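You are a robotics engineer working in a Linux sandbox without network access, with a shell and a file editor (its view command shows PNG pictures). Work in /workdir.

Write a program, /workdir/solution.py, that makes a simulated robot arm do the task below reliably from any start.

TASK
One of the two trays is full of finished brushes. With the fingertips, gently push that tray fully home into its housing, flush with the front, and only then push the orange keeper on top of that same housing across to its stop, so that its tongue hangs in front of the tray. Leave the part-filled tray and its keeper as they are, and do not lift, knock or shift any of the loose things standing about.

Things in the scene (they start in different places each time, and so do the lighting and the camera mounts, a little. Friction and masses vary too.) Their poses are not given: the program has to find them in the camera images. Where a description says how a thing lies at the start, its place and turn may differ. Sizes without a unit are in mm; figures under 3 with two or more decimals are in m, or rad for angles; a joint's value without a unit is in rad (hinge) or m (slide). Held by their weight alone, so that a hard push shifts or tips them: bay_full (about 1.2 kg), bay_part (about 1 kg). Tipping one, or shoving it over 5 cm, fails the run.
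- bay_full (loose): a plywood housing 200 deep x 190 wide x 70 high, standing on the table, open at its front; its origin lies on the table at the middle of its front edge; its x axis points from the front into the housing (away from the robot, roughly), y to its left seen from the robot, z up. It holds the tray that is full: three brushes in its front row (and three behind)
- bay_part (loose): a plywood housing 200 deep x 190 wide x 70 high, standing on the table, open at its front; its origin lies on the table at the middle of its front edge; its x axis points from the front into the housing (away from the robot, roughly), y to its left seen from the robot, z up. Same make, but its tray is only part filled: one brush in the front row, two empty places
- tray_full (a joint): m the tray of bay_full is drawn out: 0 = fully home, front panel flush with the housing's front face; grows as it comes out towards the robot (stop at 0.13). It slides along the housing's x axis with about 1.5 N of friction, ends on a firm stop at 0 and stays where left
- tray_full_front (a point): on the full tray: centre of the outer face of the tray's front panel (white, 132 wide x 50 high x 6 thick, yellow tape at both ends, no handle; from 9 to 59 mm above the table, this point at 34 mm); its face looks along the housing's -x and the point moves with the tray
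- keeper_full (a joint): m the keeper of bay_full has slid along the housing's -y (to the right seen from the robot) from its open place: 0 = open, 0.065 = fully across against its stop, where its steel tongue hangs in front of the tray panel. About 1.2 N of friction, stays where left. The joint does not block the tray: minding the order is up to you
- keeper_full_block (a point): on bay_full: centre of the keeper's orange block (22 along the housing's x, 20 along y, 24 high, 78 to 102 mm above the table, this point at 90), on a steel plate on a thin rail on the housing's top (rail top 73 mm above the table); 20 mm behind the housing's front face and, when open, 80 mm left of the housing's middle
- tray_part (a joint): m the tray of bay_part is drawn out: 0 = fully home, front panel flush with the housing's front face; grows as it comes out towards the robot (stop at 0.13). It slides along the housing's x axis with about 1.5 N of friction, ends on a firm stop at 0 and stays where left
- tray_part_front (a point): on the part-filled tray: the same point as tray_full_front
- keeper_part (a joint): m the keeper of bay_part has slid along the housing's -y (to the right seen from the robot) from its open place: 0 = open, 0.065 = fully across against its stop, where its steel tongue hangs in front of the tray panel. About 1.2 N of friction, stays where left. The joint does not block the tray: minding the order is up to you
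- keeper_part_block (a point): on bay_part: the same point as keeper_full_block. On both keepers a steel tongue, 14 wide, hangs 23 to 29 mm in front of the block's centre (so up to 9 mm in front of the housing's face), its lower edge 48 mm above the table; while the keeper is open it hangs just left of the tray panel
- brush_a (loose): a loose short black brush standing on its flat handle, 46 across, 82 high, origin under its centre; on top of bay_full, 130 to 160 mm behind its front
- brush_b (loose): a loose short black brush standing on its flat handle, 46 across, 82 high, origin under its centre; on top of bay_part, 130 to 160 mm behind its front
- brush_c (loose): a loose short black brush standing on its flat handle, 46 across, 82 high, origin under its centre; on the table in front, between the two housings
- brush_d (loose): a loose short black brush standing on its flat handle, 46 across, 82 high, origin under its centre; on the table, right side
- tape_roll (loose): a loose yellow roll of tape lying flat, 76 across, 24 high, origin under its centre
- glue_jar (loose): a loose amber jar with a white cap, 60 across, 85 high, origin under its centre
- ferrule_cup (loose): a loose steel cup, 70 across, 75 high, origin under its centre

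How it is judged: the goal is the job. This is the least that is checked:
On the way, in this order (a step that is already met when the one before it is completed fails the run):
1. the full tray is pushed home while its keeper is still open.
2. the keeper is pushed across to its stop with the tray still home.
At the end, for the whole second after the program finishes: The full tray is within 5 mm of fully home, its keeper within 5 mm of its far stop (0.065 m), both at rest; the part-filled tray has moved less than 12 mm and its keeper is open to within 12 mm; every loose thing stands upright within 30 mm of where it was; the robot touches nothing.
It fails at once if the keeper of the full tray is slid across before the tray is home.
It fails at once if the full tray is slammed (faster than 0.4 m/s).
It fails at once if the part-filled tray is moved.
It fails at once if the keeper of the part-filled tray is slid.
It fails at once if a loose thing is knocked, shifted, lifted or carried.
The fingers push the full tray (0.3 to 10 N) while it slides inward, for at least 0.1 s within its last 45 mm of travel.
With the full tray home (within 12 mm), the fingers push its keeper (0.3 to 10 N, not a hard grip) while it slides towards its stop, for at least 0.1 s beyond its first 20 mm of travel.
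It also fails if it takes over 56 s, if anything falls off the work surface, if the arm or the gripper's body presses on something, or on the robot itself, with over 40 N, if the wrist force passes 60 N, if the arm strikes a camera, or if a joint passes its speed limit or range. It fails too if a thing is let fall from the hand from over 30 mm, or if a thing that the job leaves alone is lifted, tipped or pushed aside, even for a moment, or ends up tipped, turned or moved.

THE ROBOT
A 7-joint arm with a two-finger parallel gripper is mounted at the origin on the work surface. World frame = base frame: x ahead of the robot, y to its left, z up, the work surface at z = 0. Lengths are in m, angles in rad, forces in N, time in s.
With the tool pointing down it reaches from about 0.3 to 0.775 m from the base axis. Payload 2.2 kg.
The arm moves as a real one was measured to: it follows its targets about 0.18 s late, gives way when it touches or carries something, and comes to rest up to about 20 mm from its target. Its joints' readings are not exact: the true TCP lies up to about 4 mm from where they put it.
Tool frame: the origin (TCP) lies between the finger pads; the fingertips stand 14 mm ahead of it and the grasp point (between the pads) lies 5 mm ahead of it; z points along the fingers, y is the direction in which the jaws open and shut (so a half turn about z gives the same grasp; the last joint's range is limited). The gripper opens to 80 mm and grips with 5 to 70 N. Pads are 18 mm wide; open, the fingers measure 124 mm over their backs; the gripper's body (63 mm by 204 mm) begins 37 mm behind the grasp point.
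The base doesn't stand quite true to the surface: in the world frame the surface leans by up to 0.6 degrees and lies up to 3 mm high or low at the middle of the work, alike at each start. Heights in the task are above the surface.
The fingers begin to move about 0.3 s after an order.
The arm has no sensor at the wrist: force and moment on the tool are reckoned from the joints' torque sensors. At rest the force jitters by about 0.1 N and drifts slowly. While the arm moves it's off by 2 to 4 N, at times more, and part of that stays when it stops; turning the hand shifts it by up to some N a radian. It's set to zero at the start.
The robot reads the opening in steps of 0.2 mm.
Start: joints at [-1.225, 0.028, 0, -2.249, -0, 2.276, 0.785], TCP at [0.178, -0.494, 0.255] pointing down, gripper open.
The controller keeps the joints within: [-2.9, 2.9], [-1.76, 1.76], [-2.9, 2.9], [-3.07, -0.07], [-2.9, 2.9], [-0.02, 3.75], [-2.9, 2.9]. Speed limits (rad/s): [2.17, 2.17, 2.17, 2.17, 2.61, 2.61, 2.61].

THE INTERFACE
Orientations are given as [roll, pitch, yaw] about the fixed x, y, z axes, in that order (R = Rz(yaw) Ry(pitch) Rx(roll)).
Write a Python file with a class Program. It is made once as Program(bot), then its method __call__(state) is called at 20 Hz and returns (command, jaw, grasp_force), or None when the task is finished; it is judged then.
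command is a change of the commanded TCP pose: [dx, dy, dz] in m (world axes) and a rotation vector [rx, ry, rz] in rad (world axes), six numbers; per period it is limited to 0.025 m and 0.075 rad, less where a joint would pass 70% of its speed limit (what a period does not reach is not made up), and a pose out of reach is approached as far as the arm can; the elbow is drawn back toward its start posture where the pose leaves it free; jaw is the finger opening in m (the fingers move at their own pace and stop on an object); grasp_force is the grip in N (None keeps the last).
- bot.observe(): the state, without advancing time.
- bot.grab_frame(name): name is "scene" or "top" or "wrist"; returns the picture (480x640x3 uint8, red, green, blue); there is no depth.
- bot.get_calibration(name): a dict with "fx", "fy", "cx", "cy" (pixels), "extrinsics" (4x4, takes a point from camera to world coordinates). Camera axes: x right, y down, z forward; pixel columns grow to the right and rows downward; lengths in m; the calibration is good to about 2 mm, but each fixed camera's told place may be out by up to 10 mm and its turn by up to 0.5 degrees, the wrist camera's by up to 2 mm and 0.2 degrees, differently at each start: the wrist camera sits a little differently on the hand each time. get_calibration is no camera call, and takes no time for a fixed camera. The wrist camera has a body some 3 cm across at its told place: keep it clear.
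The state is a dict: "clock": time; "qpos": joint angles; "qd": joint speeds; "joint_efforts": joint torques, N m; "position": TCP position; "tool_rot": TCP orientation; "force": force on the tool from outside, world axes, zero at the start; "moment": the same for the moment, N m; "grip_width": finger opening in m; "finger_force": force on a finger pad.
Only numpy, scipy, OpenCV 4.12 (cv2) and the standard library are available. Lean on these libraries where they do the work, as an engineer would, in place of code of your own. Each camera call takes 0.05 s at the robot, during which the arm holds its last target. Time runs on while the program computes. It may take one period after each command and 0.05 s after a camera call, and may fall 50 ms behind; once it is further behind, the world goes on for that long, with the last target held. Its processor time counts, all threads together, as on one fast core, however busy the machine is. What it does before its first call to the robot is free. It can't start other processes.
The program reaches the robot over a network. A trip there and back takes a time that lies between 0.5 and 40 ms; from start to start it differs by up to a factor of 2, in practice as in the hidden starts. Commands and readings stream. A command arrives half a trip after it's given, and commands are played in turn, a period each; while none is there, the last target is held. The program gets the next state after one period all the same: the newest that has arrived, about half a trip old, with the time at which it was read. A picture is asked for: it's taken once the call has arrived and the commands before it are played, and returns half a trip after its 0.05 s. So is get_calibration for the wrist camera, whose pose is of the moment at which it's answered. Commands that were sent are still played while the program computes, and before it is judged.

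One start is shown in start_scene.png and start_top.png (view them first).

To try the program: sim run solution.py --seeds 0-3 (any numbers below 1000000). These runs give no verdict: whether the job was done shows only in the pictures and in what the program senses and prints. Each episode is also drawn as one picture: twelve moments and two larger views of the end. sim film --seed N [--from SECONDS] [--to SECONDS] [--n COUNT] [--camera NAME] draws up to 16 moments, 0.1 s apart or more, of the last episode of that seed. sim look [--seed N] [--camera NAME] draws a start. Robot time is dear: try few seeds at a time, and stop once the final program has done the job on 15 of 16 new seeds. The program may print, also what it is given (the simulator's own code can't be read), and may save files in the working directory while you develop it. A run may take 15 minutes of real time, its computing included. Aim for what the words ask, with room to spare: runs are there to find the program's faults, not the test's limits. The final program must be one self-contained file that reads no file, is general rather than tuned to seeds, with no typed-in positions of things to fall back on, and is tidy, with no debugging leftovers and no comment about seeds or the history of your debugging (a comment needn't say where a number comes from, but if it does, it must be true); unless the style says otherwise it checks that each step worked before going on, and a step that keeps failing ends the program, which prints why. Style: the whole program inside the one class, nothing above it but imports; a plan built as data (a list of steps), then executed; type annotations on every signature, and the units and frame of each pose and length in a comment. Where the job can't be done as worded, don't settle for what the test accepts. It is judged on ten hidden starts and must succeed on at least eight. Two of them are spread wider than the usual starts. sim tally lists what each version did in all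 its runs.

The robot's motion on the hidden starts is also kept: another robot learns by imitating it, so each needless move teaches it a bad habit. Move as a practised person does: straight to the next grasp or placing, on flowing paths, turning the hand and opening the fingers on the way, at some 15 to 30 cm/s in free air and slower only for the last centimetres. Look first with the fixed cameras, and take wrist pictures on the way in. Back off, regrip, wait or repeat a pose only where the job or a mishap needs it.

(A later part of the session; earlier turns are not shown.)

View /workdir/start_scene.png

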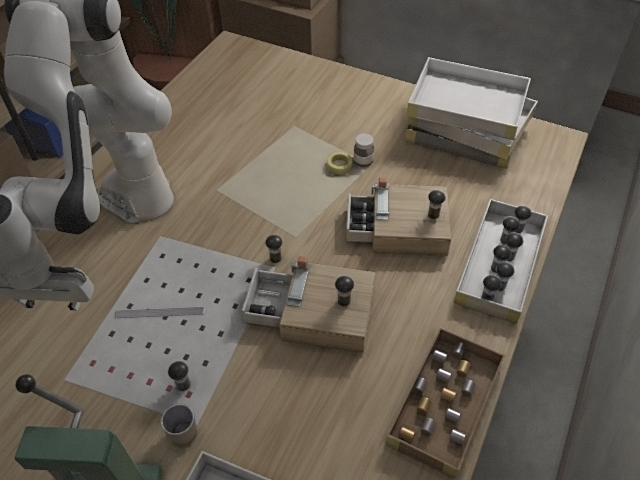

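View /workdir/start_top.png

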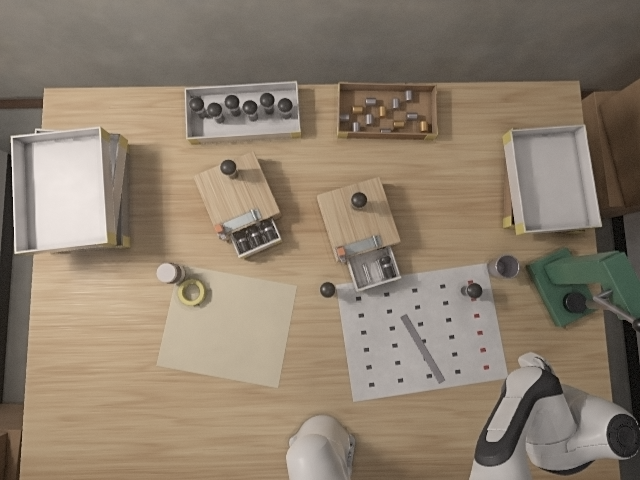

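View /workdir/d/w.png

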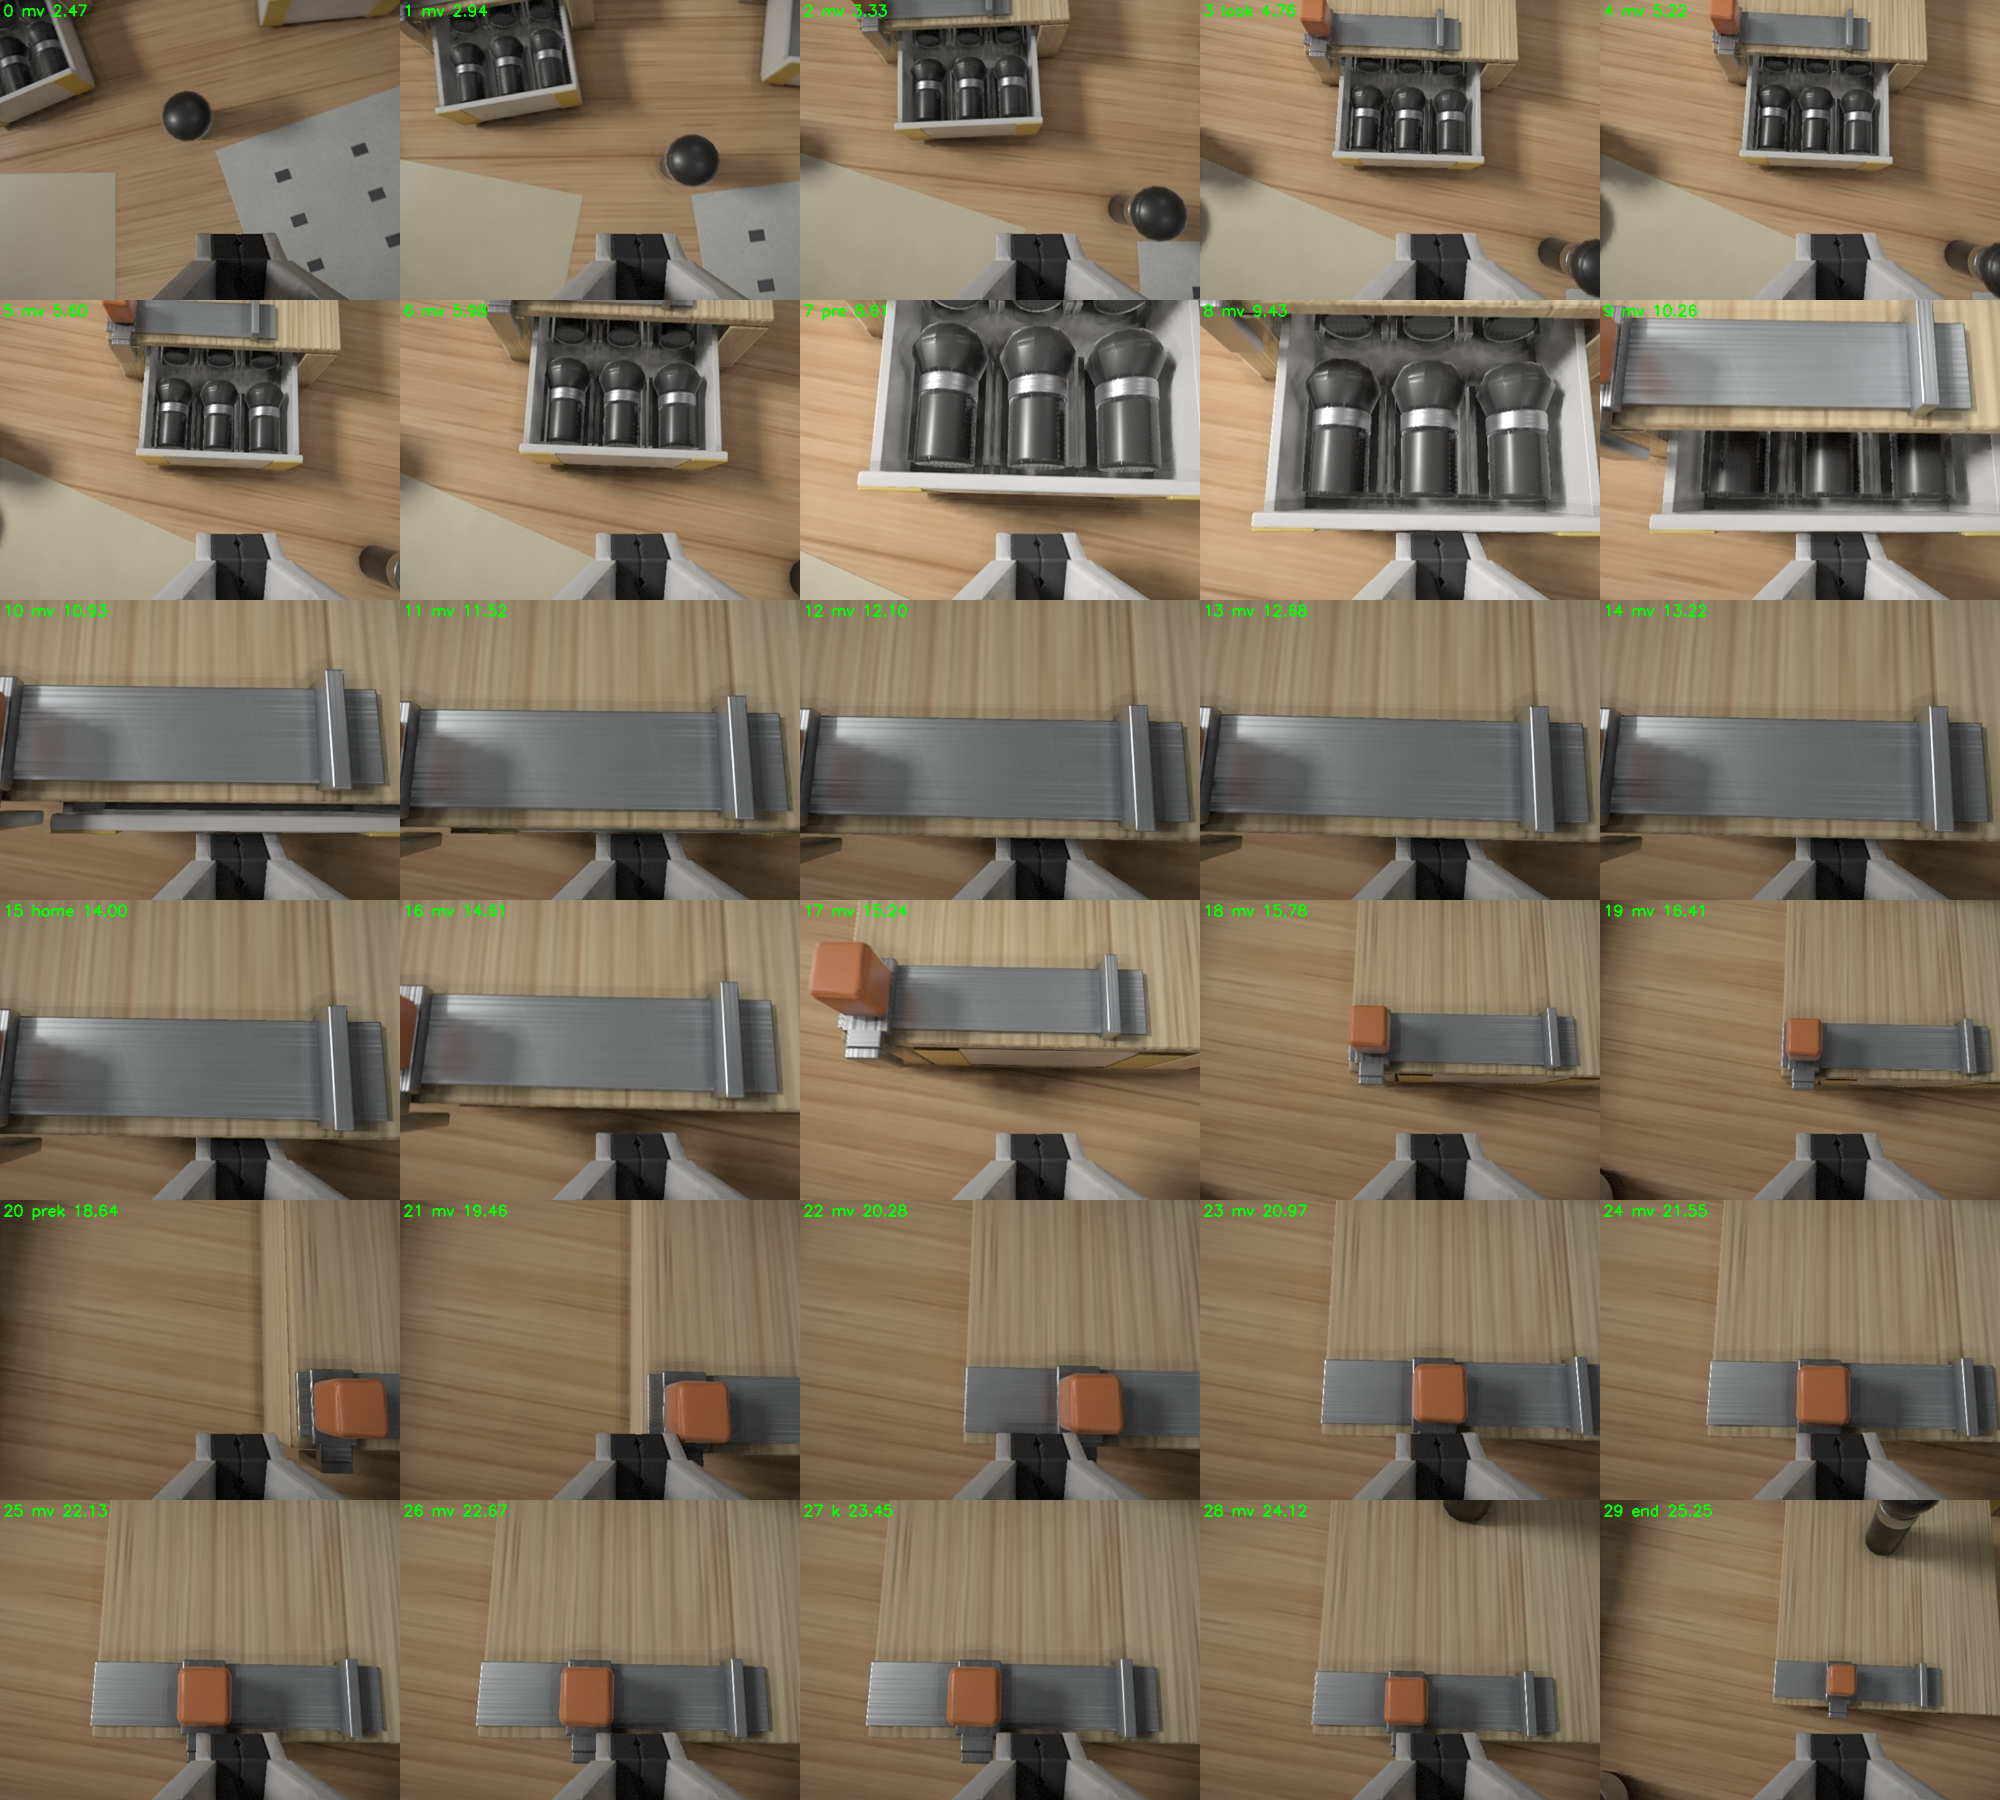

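```bash
cd /workdir; cat > v2.py <<'E'
import pickle,numpy as np
log,pics,cal0=pickle.load(open('d/ex.pkl','rb'))
np.set_printoptions(precision=2,suppress=True,linewidth=200)
for st,p,c,r in log[:150:3]+log[270:340:4]+log[420::4]: print(f"{st['clock']:.2f}",st['qpos'],st['qd'])
print([(round(float(st['clock']),2),round(st['finger_force'],2)) for st,*_ in log[160:235]])
import cv2
cv2.imwrite('d/w.png',np.vstack([np.hstack([pics[i][1] for i in r]) for r in ((3,5,9),(17,18,20),(22,28,29))])[...,::-1])
E
python3 v2.py
```

View /workdir/d/w.png

View /workdir/pics/film_13_2.png

```text
0.02 [-1.23  0.03  0.   -2.25  0.    2.28  0.79] [ 0.  0. -0. -0.  0.  0.  0.]
0.17 [-1.23  0.03  0.   -2.25 -0.    2.28  0.79] [ 0. -0.  0. -0. -0.  0. -0.]
0.32 [-1.22  0.03  0.   -2.25 -0.    2.28  0.79] [ 0.01 -0.   -0.   -0.03  0.    0.   -0.  ]
0.47 [-1.22  0.03  0.   -2.26 -0.    2.28  0.79] [ 0.06 -0.02  0.04 -0.11 -0.    0.1  -0.  ]
0.62 [-1.21  0.02  0.01 -2.29  0.    2.3   0.78] [ 0.1  -0.14  0.07 -0.26  0.02  0.16 -0.07]
0.77 [-1.19 -0.01  0.02 -2.34  0.01  2.33  0.76] [ 0.14 -0.26  0.09 -0.38  0.12  0.2  -0.16]
0.92 [-1.17 -0.06  0.04 -2.4   0.03  2.36  0.74] [ 0.19 -0.34  0.1  -0.46  0.18  0.23 -0.2 ]
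1.07 [-1.13 -0.11  0.05 -2.47  0.06  2.4   0.7 ] [ 0.26 -0.37  0.11 -0.51  0.22  0.25 -0.23]
1.22 [-1.09 -0.17  0.07 -2.55  0.1   2.44  0.67] [ 0.34 -0.39  0.12 -0.52  0.27  0.27 -0.23]
1.37 [-1.03 -0.23  0.09 -2.63  0.14  2.48  0.64] [ 0.43 -0.39  0.13 -0.51  0.3   0.28 -0.22]
1.52 [-0.96 -0.29  0.11 -2.7   0.19  2.52  0.61] [ 0.53 -0.37  0.13 -0.48  0.32  0.3  -0.18]
1.67 [-0.87 -0.34  0.13 -2.77  0.24  2.57  0.58] [ 0.6  -0.32  0.15 -0.42  0.34  0.32 -0.13]
1.82 [-0.78 -0.38  0.16 -2.83  0.29  2.62  0.57] [ 0.65 -0.23  0.19 -0.34  0.35  0.35 -0.08]
1.97 [-0.68 -0.41  0.19 -2.87  0.35  2.67  0.56] [ 0.67 -0.12  0.24 -0.25  0.36  0.39 -0.05]
2.12 [-0.58 -0.41  0.23 -2.9   0.4   2.74  0.55] [ 0.65  0.    0.27 -0.15  0.33  0.41 -0.02]
2.27 [-0.49 -0.41  0.27 -2.92  0.44  2.8   0.55] [ 0.59  0.01  0.29 -0.08  0.27  0.4  -0.  ]
2.42 [-0.4  -0.4   0.31 -2.92  0.48  2.86  0.55] [ 0.51  0.15  0.29  0.    0.18  0.44 -0.  ]
2.64 [-0.31 -0.35  0.37 -2.92  0.5   2.96  0.55] [ 0.25  0.27  0.21  0.08  0.03  0.29 -0.  ]
2.79 [-0.29 -0.31  0.4  -2.9   0.5   3.    0.55] [ 0.12  0.29  0.24  0.16  0.    0.3  -0.  ]
2.94 [-0.27 -0.26  0.45 -2.87  0.49  3.04  0.55] [ 0.03  0.36  0.35  0.23 -0.26  0.31  0.06]
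3.17 [-0.28 -0.18  0.52 -2.82  0.39  3.1   0.61] [-0.09  0.25  0.23  0.14 -0.36  0.16  0.22]
3.33 [-0.32 -0.15  0.58 -2.8   0.29  3.13  0.68] [-0.51  0.22  0.54  0.16 -0.99  0.16  0.7 ]
3.56 [-0.46 -0.1   0.71 -2.76  0.06  3.16  0.85] [-0.52  0.15  0.45  0.11 -0.68  0.06  0.45]
3.71 [-0.58 -0.08  0.81 -2.75 -0.11  3.16  0.97] [-0.96  0.12  0.77  0.15 -1.44  0.03  1.11]
3.86 [-0.71 -0.06  0.91 -2.72 -0.3   3.17  1.13] [-0.56  0.12  0.39  0.12 -0.96  0.    0.76]
4.01 [-0.74 -0.05  0.92 -2.71 -0.38  3.17  1.18] [-0.02  0.06 -0.    0.05 -0.16  0.    0.12]
4.16 [-0.74 -0.04  0.92 -2.71 -0.39  3.17  1.2 ] [ 0.08  0.01 -0.11  0.01 -0.11  0.    0.08]
4.31 [-0.71 -0.04  0.89 -2.71 -0.41  3.17  1.21] [ 0.2  -0.   -0.21  0.   -0.09  0.    0.07]
4.46 [-0.68 -0.04  0.86 -2.71 -0.42  3.17  1.22] [ 0.22  0.01 -0.23  0.   -0.08 -0.    0.06]
4.61 [-0.65 -0.04  0.82 -2.7  -0.43  3.17  1.23] [ 0.22  0.01 -0.23  0.   -0.07 -0.    0.05]
4.76 [-0.62 -0.04  0.79 -2.7  -0.44  3.17  1.23] [ 0.22  0.01 -0.23  0.   -0.06  0.    0.05]
5.02 [-0.57 -0.04  0.74 -2.7  -0.46  3.17  1.24] [ 0.06  0.01 -0.09  0.01 -0.21 -0.    0.15]
5.17 [-0.57 -0.03  0.73 -2.69 -0.61  3.17  1.36] [-0.01  0.11 -0.19  0.14 -1.61  0.    1.36]
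5.40 [-0.56  0.02  0.65 -2.64 -0.99  3.17  1.69] [ 0.12  0.28 -0.31  0.2  -0.89 -0.    0.74]
5.55 [-0.52  0.07  0.59 -2.6  -1.16  3.16  1.82] [ 0.38  0.32 -0.51  0.32 -1.57 -0.07  1.37]
5.78 [-0.43  0.16  0.49 -2.51 -1.54  3.13  2.17] [ 0.22  0.44 -0.22  0.33 -0.89 -0.12  0.86]
5.93 [-0.41  0.23  0.47 -2.46 -1.69  3.11  2.31] [ 0.13  0.46 -0.09  0.36 -1.28 -0.21  1.18]
6.16 [-0.4   0.34  0.46 -2.39 -1.92  3.06  2.51] [-0.    0.46 -0.    0.26 -0.44 -0.14  0.36]
6.31 [-0.4   0.4   0.47 -2.36 -1.97  3.03  2.55] [-0.    0.32  0.05  0.18 -0.35 -0.17  0.27]
6.46 [-0.4   0.43  0.48 -2.33 -2.    3.01  2.58] [-0.04  0.18  0.08  0.09 -0.1  -0.09  0.07]
6.61 [-0.41  0.45  0.49 -2.33 -2.01  3.01  2.58] [-0.06  0.04  0.06  0.02 -0.   -0.02 -0.  ]
6.76 [-0.42  0.45  0.5  -2.33 -2.01  3.    2.58] [-0.06  0.    0.06  0.    0.   -0.01 -0.  ]
6.91 [-0.42  0.45  0.51 -2.33 -2.01  3.    2.58] [-0.05  0.    0.05 -0.    0.   -0.02 -0.  ]
7.06 [-0.43  0.45  0.51 -2.33 -2.01  3.    2.58] [-0.04  0.    0.04  0.    0.   -0.02 -0.  ]
7.21 [-0.43  0.45  0.52 -2.33 -2.01  3.    2.58] [-0.04  0.01  0.04  0.   -0.   -0.02  0.  ]
7.36 [-0.44  0.46  0.52 -2.32 -2.02  2.99  2.58] [-0.05  0.09  0.05  0.02 -0.11 -0.1  -0.  ]
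7.51 [-0.45  0.48  0.53 -2.32 -2.04  2.97  2.59] [-0.05  0.2   0.05  0.08 -0.15 -0.12  0.05]
7.66 [-0.45  0.51  0.54 -2.3  -2.06  2.95  2.59] [-0.04  0.22  0.04  0.11 -0.11 -0.1   0.02]
7.81 [-0.46  0.54  0.54 -2.29 -2.07  2.94  2.59] [-0.03  0.18  0.03  0.1  -0.06 -0.07 -0.  ]
7.96 [-0.46  0.57  0.55 -2.27 -2.08  2.93  2.59] [-0.02  0.1   0.03  0.06 -0.02 -0.04 -0.  ]
14.99 [ 0.27  0.6  -0.17 -2.14 -0.94  3.27  1.74] [ 0.11 -0.15 -0.09 -0.21  0.26  0.03 -0.22]
15.19 [ 0.28  0.57 -0.17 -2.17 -0.88  3.28  1.69] [ 0.03 -0.17  0.06 -0.13  0.3  -0.   -0.25]
15.47 [ 0.28  0.51 -0.13 -2.19 -0.8   3.23  1.63] [ 0.   -0.2   0.16 -0.05  0.18 -0.21 -0.1 ]
15.68 [ 0.28  0.47 -0.09 -2.2  -0.74  3.18  1.59] [-0.01 -0.19  0.22  0.    0.34 -0.27 -0.23]
15.96 [ 0.28  0.42 -0.04 -2.2  -0.66  3.12  1.54] [-0.   -0.12  0.09 -0.    0.12 -0.13 -0.09]
16.16 [ 0.28  0.42 -0.03 -2.2  -0.64  3.11  1.52] [-0.    0.   -0.   -0.    0.12 -0.   -0.11]
16.36 [ 0.29  0.42 -0.03 -2.2  -0.62  3.11  1.51] [ 0.16  0.   -0.06  0.    0.12 -0.02 -0.01]
16.64 [ 0.36  0.43 -0.06 -2.18 -0.58  3.09  1.51] [ 0.19  0.12 -0.06  0.14  0.1  -0.05  0.  ]
16.84 [ 0.4   0.47 -0.07 -2.14 -0.56  3.08  1.51] [ 0.18  0.22 -0.05  0.29  0.15 -0.09  0.  ]
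17.04 [ 0.43  0.52 -0.08 -2.07 -0.52  3.06  1.51] [ 0.16  0.24 -0.03  0.3   0.15 -0.08 -0.  ]
17.24 [ 0.46  0.56 -0.09 -2.03 -0.5   3.05  1.5 ] [ 0.08  0.14 -0.04  0.15  0.11 -0.01 -0.03]
17.44 [ 0.47  0.58 -0.1  -2.01 -0.48  3.05  1.5 ] [ 0.08  0.12 -0.09  0.06  0.07  0.   -0.04]
17.64 [ 0.49  0.6  -0.12 -2.   -0.47  3.06  1.49] [ 0.1   0.13 -0.1   0.03  0.08  0.06 -0.03]
17.84 [ 0.5   0.62 -0.14 -1.99 -0.45  3.07  1.48] [ 0.07  0.06 -0.06  0.01  0.1   0.04 -0.06]
18.04 [ 0.52  0.63 -0.14 -1.99 -0.43  3.07  1.47] [ 0.05 -0.   -0.04  0.    0.09  0.   -0.07]
18.24 [ 0.52  0.63 -0.15 -1.99 -0.41  3.07  1.46] [ 0.04 -0.   -0.03  0.    0.09  0.   -0.07]
18.44 [ 0.53  0.63 -0.16 -1.99 -0.39  3.07  1.44] [ 0.04 -0.   -0.03 -0.    0.08  0.   -0.06]
18.64 [ 0.54  0.63 -0.16 -1.99 -0.38  3.07  1.43] [ 0.04 -0.   -0.03 -0.    0.07  0.   -0.06]
23.35 [ 0.35  0.58 -0.11 -2.1  -0.16  3.16  1.06] [-0.   -0.    0.01  0.    0.04  0.   -0.03]
23.67 [ 0.35  0.58 -0.11 -2.1  -0.15  3.16  1.06] [ 0.   -0.    0.    0.    0.01  0.   -0.01]
23.87 [ 0.35  0.58 -0.11 -2.1  -0.15  3.16  1.05] [ 0.   -0.06  0.01 -0.02  0.01  0.   -0.  ]
24.07 [ 0.36  0.55 -0.11 -2.11 -0.14  3.16  1.05] [ 0.11 -0.24 -0.01 -0.07  0.03 -0.11  0.  ]
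24.35 [ 0.42  0.46 -0.13 -2.13 -0.13  3.09  1.05] [ 0.15 -0.29 -0.07 -0.09  0.   -0.21  0.  ]
24.55 [ 0.45  0.41 -0.15 -2.15 -0.13  3.06  1.05] [ 0.14 -0.24 -0.08 -0.07 -0.   -0.18  0.01]
24.75 [ 0.47  0.36 -0.16 -2.16 -0.13  3.02  1.06] [ 0.08 -0.17 -0.04 -0.05 -0.   -0.12  0.03]
24.95 [ 0.48  0.35 -0.16 -2.17 -0.13  3.01  1.06] [-0.   -0.02 -0.01 -0.03  0.    0.   -0.  ]
25.15 [ 0.48  0.35 -0.16 -2.18 -0.13  3.01  1.06] [-0.    0.    0.   -0.01  0.    0.    0.  ]
[(8.61, 0.0), (8.78, 0.0), (8.82, 0.0), (8.88, 0.0), (8.93, 0.0), (8.97, 0.0), (9.03, 0.0), (9.07, 0.0), (9.12, 0.0), (9.18, 0.0), (9.22, 0.0), (9.28, 1.16), (9.32, 0.92), (9.38, 0.92), (9.43, 0.9), (9.56, 0.83), (9.61, 0.74), (9.66, 0.82), (9.71, 0.85), (9.76, 0.87), (9.81, 0.87), (9.86, 0.88), (9.91, 0.88), (9.96, 0.88), (10.01, 0.88), (10.06, 0.88), (10.11, 0.88), (10.16, 0.88), (10.21, 0.87), (10.26, 0.87), (10.38, 0.83), (10.43, 0.75), (10.48, 0.8), (10.53, 0.84), (10.58, 0.86), (10.63, 0.8), (10.68, 0.77), (10.73, 0.76), (10.78, 0.76), (10.83, 0.77), (10.88, 0.78), (10.93, 0.78), (11.07, 0.77), (11.12, 0.75), (11.17, 0.77), (11.22, 0.78), (11.27, 0.78), (11.32, 0.78), (11.37, 0.78), (11.42, 0.78), (11.47, 0.78), (11.52, 0.78), (11.65, 0.76), (11.7, 1.37), (11.75, 1.94), (11.8, 2.54), (11.85, 3.12), (11.9, 3.0), (11.95, 2.96), (12.0, 2.97), (12.05, 2.94), (12.1, 2.89), (12.23, 2.74), (12.28, 2.68), (12.33, 2.75), (12.38, 2.76), (12.43, 2.75), (12.48, 2.73), (12.53, 2.7), (12.58, 2.66), (12.63, 2.61), (12.68, 2.56), (12.82, 2.38), (12.87, 2.36), (12.92, 2.44)]
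```

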